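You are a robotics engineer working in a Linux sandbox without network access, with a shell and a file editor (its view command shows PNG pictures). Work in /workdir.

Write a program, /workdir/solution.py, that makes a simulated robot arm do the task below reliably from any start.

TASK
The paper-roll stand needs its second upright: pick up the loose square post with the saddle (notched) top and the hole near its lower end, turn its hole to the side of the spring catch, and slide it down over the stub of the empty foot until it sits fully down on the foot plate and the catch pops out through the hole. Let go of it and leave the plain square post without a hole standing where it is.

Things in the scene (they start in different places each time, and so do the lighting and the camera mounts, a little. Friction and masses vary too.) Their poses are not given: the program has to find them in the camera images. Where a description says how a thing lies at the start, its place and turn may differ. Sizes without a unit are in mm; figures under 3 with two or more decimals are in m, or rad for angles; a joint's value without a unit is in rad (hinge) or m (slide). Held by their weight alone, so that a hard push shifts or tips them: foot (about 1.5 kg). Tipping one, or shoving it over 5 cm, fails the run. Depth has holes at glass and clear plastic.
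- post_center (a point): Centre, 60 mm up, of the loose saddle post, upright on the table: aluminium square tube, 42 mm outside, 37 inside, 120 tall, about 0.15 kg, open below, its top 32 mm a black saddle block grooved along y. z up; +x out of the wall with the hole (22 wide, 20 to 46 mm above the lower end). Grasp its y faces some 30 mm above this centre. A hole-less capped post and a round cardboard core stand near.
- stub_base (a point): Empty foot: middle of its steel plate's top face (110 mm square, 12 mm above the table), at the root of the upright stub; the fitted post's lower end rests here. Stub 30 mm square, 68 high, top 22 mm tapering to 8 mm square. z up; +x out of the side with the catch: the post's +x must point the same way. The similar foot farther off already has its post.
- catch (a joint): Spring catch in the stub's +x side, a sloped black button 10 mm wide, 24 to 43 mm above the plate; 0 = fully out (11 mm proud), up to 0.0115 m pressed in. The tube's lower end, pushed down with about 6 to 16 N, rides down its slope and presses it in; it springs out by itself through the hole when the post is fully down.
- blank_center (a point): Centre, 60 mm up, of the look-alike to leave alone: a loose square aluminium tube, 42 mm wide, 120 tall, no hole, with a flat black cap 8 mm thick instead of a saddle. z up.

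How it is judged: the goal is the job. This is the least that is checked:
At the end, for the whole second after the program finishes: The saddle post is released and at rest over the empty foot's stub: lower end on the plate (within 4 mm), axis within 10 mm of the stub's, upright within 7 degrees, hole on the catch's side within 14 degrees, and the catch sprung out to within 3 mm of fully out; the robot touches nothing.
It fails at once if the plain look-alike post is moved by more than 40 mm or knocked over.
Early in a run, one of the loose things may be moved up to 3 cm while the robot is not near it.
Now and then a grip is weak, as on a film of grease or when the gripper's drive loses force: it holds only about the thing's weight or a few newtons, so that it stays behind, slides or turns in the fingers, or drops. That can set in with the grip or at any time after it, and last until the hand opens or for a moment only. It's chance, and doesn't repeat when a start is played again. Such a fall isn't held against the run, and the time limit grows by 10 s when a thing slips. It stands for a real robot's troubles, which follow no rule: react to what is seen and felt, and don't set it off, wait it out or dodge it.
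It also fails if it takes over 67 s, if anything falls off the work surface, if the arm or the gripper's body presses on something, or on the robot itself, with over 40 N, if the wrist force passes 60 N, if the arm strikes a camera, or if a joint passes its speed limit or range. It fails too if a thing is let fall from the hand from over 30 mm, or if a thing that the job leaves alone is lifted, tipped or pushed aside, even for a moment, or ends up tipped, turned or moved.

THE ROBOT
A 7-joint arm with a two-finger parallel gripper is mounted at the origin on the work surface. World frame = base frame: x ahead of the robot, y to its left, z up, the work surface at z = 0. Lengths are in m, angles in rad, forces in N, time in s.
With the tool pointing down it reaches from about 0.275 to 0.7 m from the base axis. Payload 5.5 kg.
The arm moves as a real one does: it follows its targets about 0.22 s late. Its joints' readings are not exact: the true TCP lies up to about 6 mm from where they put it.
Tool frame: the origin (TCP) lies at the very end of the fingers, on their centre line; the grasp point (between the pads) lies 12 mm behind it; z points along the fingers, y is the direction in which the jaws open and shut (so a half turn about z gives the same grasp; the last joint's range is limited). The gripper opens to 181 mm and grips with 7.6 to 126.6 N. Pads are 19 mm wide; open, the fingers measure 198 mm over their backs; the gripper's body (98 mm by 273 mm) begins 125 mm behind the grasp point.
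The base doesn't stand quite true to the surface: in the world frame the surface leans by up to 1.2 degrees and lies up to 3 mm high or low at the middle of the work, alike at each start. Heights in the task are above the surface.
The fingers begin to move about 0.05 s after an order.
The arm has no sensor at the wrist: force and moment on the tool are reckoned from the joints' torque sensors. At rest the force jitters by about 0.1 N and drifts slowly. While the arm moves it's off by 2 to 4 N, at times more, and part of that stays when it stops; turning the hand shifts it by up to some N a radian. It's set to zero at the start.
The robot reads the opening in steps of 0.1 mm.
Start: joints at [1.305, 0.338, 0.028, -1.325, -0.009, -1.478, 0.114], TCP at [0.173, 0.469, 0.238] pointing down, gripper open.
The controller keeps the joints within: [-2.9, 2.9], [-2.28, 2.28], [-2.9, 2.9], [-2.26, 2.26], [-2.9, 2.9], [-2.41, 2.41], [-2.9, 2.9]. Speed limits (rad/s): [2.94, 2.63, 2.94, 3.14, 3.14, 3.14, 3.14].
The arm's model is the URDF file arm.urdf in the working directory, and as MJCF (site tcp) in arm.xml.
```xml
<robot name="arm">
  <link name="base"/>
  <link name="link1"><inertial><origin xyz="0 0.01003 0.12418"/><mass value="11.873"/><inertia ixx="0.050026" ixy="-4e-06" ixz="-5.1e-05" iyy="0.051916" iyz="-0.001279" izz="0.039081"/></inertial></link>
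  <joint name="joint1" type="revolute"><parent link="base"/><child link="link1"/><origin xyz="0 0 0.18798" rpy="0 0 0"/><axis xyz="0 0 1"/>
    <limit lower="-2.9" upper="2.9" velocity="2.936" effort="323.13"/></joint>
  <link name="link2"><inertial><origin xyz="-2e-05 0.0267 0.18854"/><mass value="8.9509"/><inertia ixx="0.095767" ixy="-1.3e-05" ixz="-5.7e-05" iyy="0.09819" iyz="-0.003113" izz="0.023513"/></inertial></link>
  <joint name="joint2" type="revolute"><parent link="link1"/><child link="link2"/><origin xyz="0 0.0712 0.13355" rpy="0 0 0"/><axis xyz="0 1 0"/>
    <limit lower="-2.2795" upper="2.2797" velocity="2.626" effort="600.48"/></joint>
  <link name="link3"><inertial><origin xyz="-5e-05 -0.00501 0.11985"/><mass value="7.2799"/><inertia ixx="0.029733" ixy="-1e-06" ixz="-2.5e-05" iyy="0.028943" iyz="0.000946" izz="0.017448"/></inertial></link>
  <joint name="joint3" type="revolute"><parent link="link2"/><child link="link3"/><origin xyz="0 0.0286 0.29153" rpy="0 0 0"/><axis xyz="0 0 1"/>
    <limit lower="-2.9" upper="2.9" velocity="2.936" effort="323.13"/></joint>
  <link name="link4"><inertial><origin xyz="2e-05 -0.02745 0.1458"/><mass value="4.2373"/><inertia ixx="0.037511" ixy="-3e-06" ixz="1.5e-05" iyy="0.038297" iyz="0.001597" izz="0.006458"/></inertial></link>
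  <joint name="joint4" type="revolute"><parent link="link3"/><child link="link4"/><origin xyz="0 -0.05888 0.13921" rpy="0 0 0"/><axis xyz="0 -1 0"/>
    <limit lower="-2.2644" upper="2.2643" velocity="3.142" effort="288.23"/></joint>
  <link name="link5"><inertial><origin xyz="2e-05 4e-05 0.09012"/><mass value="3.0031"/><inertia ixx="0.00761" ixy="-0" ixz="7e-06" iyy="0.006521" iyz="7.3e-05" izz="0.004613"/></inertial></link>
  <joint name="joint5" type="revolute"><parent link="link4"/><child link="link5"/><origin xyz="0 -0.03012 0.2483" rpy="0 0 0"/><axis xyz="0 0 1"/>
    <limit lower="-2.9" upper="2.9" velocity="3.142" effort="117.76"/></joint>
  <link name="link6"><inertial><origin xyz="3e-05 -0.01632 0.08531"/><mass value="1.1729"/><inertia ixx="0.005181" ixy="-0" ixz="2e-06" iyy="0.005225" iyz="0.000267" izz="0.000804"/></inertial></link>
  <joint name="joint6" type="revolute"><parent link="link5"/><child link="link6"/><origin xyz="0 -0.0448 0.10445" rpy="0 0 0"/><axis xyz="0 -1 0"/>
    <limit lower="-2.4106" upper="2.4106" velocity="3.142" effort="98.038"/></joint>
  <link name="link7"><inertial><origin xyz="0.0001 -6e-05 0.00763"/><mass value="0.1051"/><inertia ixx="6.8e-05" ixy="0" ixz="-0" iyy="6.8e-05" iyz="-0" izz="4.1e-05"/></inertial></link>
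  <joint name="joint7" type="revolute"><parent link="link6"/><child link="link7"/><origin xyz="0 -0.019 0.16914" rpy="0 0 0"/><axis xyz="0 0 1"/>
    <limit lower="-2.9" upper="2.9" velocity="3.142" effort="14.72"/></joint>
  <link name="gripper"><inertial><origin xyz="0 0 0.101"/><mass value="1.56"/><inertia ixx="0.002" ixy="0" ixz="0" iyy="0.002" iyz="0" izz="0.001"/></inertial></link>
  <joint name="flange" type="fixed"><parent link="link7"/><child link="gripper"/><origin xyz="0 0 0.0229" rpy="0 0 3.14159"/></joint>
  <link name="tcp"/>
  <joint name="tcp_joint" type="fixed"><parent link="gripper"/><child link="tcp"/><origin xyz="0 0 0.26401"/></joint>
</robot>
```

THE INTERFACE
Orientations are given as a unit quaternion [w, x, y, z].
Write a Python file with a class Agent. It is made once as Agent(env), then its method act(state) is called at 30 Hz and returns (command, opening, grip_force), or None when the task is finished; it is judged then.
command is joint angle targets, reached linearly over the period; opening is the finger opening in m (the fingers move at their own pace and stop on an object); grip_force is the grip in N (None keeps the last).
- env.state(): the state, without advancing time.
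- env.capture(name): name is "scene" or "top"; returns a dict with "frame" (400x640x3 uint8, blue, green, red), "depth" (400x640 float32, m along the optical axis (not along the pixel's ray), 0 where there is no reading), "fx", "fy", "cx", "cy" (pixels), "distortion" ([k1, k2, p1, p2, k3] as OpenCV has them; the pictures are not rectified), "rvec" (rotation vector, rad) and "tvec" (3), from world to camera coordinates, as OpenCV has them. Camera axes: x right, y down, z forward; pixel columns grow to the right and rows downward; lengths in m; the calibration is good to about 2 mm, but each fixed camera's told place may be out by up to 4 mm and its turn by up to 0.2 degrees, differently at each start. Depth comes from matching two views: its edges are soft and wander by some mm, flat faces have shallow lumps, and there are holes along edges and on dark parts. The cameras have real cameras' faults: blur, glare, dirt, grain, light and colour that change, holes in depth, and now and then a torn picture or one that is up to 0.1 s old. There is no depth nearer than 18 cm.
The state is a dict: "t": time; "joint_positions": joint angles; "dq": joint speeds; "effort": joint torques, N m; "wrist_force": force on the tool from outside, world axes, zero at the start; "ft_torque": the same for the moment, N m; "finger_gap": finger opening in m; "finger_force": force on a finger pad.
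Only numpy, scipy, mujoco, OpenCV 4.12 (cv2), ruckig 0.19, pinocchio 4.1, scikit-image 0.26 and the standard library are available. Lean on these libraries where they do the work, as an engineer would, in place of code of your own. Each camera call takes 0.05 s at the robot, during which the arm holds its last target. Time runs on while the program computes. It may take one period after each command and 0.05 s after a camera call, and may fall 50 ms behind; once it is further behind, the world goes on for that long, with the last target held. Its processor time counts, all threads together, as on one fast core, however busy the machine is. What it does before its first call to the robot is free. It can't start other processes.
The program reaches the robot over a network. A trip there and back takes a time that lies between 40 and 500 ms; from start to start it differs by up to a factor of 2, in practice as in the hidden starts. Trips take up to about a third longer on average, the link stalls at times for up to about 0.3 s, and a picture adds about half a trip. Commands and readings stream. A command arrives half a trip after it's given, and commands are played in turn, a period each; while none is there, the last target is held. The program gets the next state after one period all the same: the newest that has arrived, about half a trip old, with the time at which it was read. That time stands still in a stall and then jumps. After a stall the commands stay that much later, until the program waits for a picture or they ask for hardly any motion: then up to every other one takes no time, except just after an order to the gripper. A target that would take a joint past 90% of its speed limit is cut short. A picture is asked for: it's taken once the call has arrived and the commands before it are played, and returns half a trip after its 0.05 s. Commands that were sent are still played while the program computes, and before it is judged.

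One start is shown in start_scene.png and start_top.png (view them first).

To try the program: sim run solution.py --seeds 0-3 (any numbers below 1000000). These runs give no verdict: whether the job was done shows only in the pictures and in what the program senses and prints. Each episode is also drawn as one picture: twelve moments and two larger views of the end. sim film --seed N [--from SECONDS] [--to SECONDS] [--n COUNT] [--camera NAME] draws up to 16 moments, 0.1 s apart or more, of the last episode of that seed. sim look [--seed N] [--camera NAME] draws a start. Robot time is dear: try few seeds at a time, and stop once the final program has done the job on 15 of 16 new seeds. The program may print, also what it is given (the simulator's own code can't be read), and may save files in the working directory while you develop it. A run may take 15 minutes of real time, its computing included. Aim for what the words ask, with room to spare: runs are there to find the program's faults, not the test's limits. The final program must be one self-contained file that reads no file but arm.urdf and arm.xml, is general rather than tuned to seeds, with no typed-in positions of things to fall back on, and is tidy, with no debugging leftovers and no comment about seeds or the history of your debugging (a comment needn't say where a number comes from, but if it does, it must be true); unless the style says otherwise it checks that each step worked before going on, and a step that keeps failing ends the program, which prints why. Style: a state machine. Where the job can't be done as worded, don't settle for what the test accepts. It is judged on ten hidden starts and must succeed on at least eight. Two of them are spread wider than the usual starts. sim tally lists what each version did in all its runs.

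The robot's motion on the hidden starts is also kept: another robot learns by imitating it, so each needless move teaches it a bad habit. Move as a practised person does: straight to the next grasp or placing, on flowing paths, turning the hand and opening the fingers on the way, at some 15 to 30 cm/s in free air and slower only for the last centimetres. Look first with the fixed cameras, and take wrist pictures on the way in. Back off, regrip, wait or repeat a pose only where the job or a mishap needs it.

View /workdir/start_scene.png

View /workdir/start_top.png

```bash
cd /workdir; ls -la; cat arm.xml; sim --help; sim run --help; sim look --help; sim film --help; nproc; python --version
```

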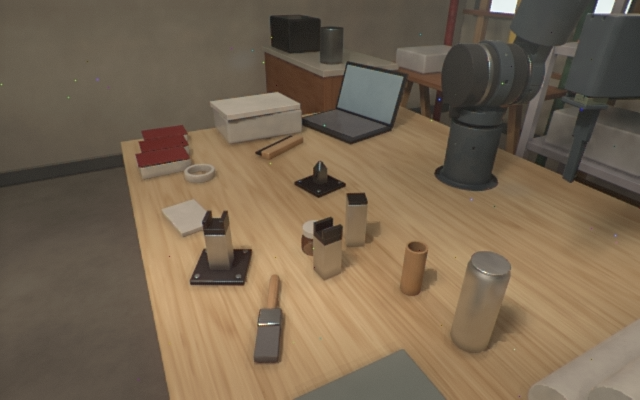

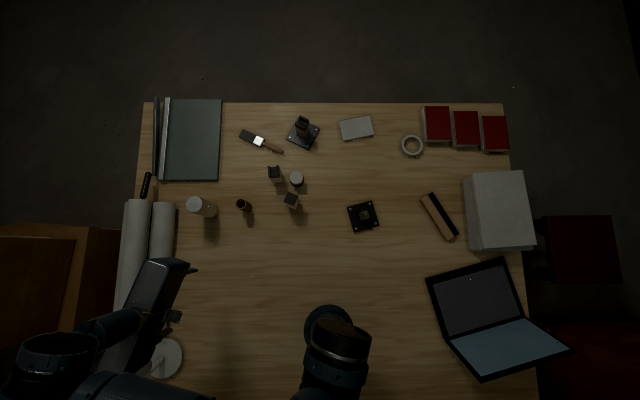

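```text
total 556
drwxr-xr-x  3 agent agent   4096 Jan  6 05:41 .
drwxr-xr-x 23 root  root    4096 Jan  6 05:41 ..
-rw-r--r--  1 agent agent   3493 Jan  1  1970 arm.urdf
-rw-r--r--  1 agent agent   2426 Jan  1  1970 arm.xml
drwxr-xr-x  2 agent agent   4096 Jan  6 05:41 pics
-rw-r--r--  1 agent agent 303148 Jan  1  1970 start_scene.png
-rw-r--r--  1 agent agent 239963 Jan  1  1970 start_top.png
<mujoco model="arm">
  <compiler angle="radian" eulerseq="XYZ"/>
  <worldbody>
    <body name="link1" pos="0 0 0.18798" euler="0 0 0">
      <joint name="joint1" axis="0 0 1" range="-2.9 2.9" armature="12.3"/>
      <inertial pos="0 0.01003 0.12418" mass="11.873" fullinertia="0.050026 0.051916 0.039081 -4e-06 -5.1e-05 -0.001279"/>
      <body name="link2" pos="0 0.0712 0.13355" euler="0 0 0">
        <joint name="joint2" axis="0 1 0" range="-2.2795 2.2797" armature="33.9"/>
        <inertial pos="-2e-05 0.0267 0.18854" mass="8.9509" fullinertia="0.095767 0.09819 0.023513 -1.3e-05 -5.7e-05 -0.003113"/>
        <body name="link3" pos="0 0.0286 0.29153" euler="0 0 0">
          <joint name="joint3" axis="0 0 1" range="-2.9 2.9" armature="11.5"/>
          <inertial pos="-5e-05 -0.00501 0.11985" mass="7.2799" fullinertia="0.029733 0.028943 0.017448 -1e-06 -2.5e-05 0.000946"/>
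          <body name="link4" pos="0 -0.05888 0.13921" euler="0 0 0">
            <joint name="joint4" axis="0 -1 0" range="-2.2644 2.2643" armature="6.8"/>
            <inertial pos="2e-05 -0.02745 0.1458" mass="4.2373" fullinertia="0.037511 0.038297 0.006458 -3e-06 1.5e-05 0.001597"/>
            <body name="link5" pos="0 -0.03012 0.2483" euler="0 0 0">
              <joint name="joint5" axis="0 0 1" range="-2.9 2.9" armature="0.751"/>
              <inertial pos="2e-05 4e-05 0.09012" mass="3.0031" fullinertia="0.00761 0.006521 0.004613 -0 7e-06 7.3e-05"/>
              <body name="link6" pos="0 -0.0448 0.10445" euler="0 0 0">
                <joint name="joint6" axis="0 -1 0" range="-2.4106 2.4106" armature="0.694"/>
                <inertial pos="3e-05 -0.01632 0.08531" mass="1.1729" fullinertia="0.005181 0.005225 0.000804 -0 2e-06 0.000267"/>
                <body name="link7" pos="0 -0.019 0.16914" euler="0 0 0">
                  <joint name="joint7" axis="0 0 1" range="-2.9 2.9" armature="0.0962"/>
                  <inertial pos="0.0001 -6e-05 0.00763" mass="0.1051" fullinertia="6.8e-05 6.8e-05 4.1e-05 0 -0 -0"/>
                  <body name="gripper" pos="0 0 0.0229" euler="0 0 3.14159">
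                    <inertial pos="0 0 0.101" mass="1.56" diaginertia="0.002 0.002 0.001"/>
                    <site name="tcp" pos="0 0 0.26401"/>
                  </body>
                </body>
              </body>
            </body>
          </body>
        </body>
      </body>
    </body>
  </worldbody>
</mujoco>usage: sim [-h] {run,look,film,tally} ...

positional arguments:
  {run,look,film,tally}

options:
  -h, --help            show this help message and exit
usage: sim run [-h] [--seeds SEEDS] [--film] program

positional arguments:
  program

options:
  -h, --help     show this help message and exit
  --seeds SEEDS
  --film
usage: sim look [-h] [--seed SEED] [--camera CAMERA]

options:
  -h, --help       show this help message and exit
  --seed SEED
  --camera CAMERA
usage: sim film [-h] [--seed SEED] [--from START] [--to STOP] [--n N]
                [--camera CAMERA]

options:
  -h, --help       show this help message and exit
  --seed SEED
  --from START
  --to STOP
  --n N
  --camera CAMERA
4
Python 3.13.15
```

```bash
cd /workdir; mkdir -p data dev; cat > dev/grab.py <<'E'
import numpy as np, pickle, time, os
class Agent:
    def __init__(s, env):
        s.env=env
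    def act(s, st):
        out=[]; t0=st['t']; ts=[]
        for i in range(3):
            for n in ('scene','top'):
                c=s.env.capture(n); c['name']=n; out.append(c); ts.append(round(s.env.state()['t'],3))
        k=len(os.listdir('/workdir/data'))
        pickle.dump(out,open('/workdir/data/g%d_%d.pkl'%(time.time()*1000,os.getpid()),'wb'))
        print(st, ts)
        for c in out[:2]: print({k:v for k,v in c.items() if k not in('frame','depth')})
        return None
E
time sim run dev/grab.py --seeds 0-3; ls data pics; sim tally
```

```text
seed 0: ran (3.43 s)
  peaks (forces smoothed over 0.04 s; joint_speed as a share of its limit): {'wrist_N': 0.02, 'joint_speed': 0.0}
  printed:
    {'t': 0.0, 'joint_positions': array([ 1.30480798,  0.33866051,  0.02808477, -1.32554174, -0.00920241,
           -1.47850957,  0.11410203]), 'dq': array([-0.0029652 , -0.00128935, -0.0024874 ,  0.00010672,  0.00157882,
            0.00440066,  0.00053325]), 'effort': array([-8.44591736e-01, -5.36345155e+01, -3.36675864e+00,  3.47676002e+01,
           -1.76843017e+00,  1.04349361e-01,  1.23932946e-02]), 'wrist_force': array([0., 0., 0.]), 'ft_torque': array([-0.00444871, -0.00287759, -0.00669157]), 'finger_force': 0.0, 'finger_gap': 0.180875} [0.258, 0.608, 0.967, 1.325, 1.675, 2.025]
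    {'fx': 391.97, 'fy': 391.51, 'cx': 324.31, 'cy': 203.04, 'distortion': array([-5.293e-02,  5.821e-02,  7.000e-05,  2.400e-04, -1.911e-02]), 'rvec': array([ 0.58500462,  2.42775901, -1.44602474]), 'tvec': array([ 0.43178387, -0.06565941,  1.24852758]), 'name': 'scene'}
    {'fx': 293.11111111111114, 'fy': 293.11111111111114, 'cx': 323.3666666666667, 'cy': 195.91111111111113, 'distortion': array([0., 0., 0., 0., 0.]), 'rvec': array([ 2.13799181, -2.14748444,  0.19491123]), 'tvec': array([0.02255181, 0.52453146, 1.12879771]), 'name': 'top'}
seed 1: ran (3.95 s)
  peaks (forces smoothed over 0.04 s; joint_speed as a share of its limit): {'wrist_N': 0.02, 'joint_speed': 0.0}
  printed:
    {'t': 0.0, 'joint_positions': array([ 1.30480925,  0.33866167,  0.028083  , -1.325543  , -0.00920205,
           -1.4785062 ,  0.11409952]), 'dq': array([-0.00253017, -0.00018452,  0.00318846,  0.00268036,  0.00195225,
            0.00214249,  0.00138557]), 'effort': array([-8.42779540e-01, -5.36210311e+01, -3.36027616e+00,  3.47836520e+01,
           -1.75641839e+00,  1.09528338e-01,  1.21821643e-02]), 'wrist_force': array([0., 0., 0.]), 'ft_torque': array([ 0.00660331, -0.01510807,  0.00446987]), 'finger_force': 0.0, 'finger_gap': 0.180875} [0.317, 0.758, 1.2, 1.642, 2.075, 2.517]
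    {'fx': 391.97, 'fy': 391.51, 'cx': 324.31, 'cy': 203.04, 'distortion': array([-5.293e-02,  5.821e-02,  7.000e-05,  2.400e-04, -1.911e-02]), 'rvec': array([ 0.60537963,  2.40057963, -1.45805226]), 'tvec': array([ 0.42195251, -0.07250619,  1.22331874]), 'name': 'scene'}
    {'fx': 293.11111111111114, 'fy': 293.11111111111114, 'cx': 323.3666666666667, 'cy': 195.91111111111113, 'distortion': array([0., 0., 0., 0., 0.]), 'rvec': array([ 2.11626647, -2.15663463,  0.19940857]), 'tvec': array([0.04269285, 0.52261743, 1.14944455]), 'name': 'top'}
seed 2: ran (4.04 s)
  peaks (forces smoothed over 0.04 s; joint_speed as a share of its limit): {'wrist_N': 0.02, 'joint_speed': 0.0}
  printed:
    {'t': 0.0, 'joint_positions': array([ 1.30481097,  0.33866172,  0.02808382, -1.32554186, -0.00920343,
           -1.47850518,  0.11410037]), 'dq': array([ 0.00186427,  0.00100245,  0.00175925, -0.00206212,  0.001585  ,
            0.00062453,  0.00046596]), 'effort': array([-8.44835001e-01, -5.36334083e+01, -3.38042976e+00,  3.47674531e+01,
           -1.76473596e+00,  1.05264532e-01, -2.19228097e-03]), 'wrist_force': array([0., 0., 0.]), 'ft_torque': array([ 0.00166302,  0.00867609, -0.00472532]), 'finger_force': 0.0, 'finger_gap': 0.180875} [0.325, 0.775, 1.233, 1.692, 2.15, 2.608]
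    {'fx': 391.97, 'fy': 391.51, 'cx': 324.31, 'cy': 203.04, 'distortion': array([-5.293e-02,  5.821e-02,  7.000e-05,  2.400e-04, -1.911e-02]), 'rvec': array([ 0.62135702,  2.41826447, -1.48179925]), 'tvec': array([ 0.45151221, -0.07613595,  1.25309821]), 'name': 'scene'}
    {'fx': 293.11111111111114, 'fy': 293.11111111111114, 'cx': 323.3666666666667, 'cy': 195.91111111111113, 'distortion': array([0., 0., 0., 0., 0.]), 'rvec': array([ 2.17225114, -2.13192904,  0.22453884]), 'tvec': array([0.01148471, 0.52761369, 1.15439161]), 'name': 'top'}
seed 3: ran (3.2 s)
  peaks (forces smoothed over 0.04 s; joint_speed as a share of its limit): {'wrist_N': 0.02, 'joint_speed': 0.0}
  printed:
    {'t': 0.0, 'joint_positions': array([ 1.30480973,  0.33866149,  0.02808255, -1.325542  , -0.00920034,
           -1.47850687,  0.11410077]), 'dq': array([ 3.11379623e-04,  1.58959655e-03, -6.10676428e-04, -1.36945453e-03,
            1.43690609e-04, -1.92580047e-03,  7.79992512e-05]), 'effort': array([-8.31144759e-01, -5.36276500e+01, -3.37338967e+00,  3.47551384e+01,
           -1.76508653e+00,  1.13091251e-01,  1.49964287e-02]), 'wrist_force': array([0., 0., 0.]), 'ft_torque': array([-0.00439479, -0.00610955, -0.00934256]), 'finger_force': 0.0, 'finger_gap': 0.180875} [0.225, 0.55, 0.867, 1.183, 1.5, 1.808]
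    {'fx': 391.97, 'fy': 391.51, 'cx': 324.31, 'cy': 203.04, 'distortion': array([-5.293e-02,  5.821e-02,  7.000e-05,  2.400e-04, -1.911e-02]), 'rvec': array([ 0.60827917,  2.4179054 , -1.46096924]), 'tvec': array([ 0.44772762, -0.07117619,  1.24414678]), 'name': 'scene'}
    {'fx': 293.11111111111114, 'fy': 293.11111111111114, 'cx': 323.3666666666667, 'cy': 195.91111111111113, 'distortion': array([0., 0., 0., 0., 0.]), 'rvec': array([ 2.17683788, -2.12630132,  0.15359136]), 'tvec': array([0.03595776, 0.50714007, 1.16742837]), 'name': 'top'}
4 run
data:
g1799214119954_919.pkl
g1799214120487_918.pkl
g1799214120606_922.pkl
g1799214120640_920.pkl

pics:
version 1, dev/grab.py: 4 runs, on seeds 0-3; peak wrist force 0 N, highest fall 0 mm, largest shift of a thing to be left alone 0 mm
The program as it stands hasn't run.

real	0m5.798s
user	0m0.018s
sys	0m0.007s
```

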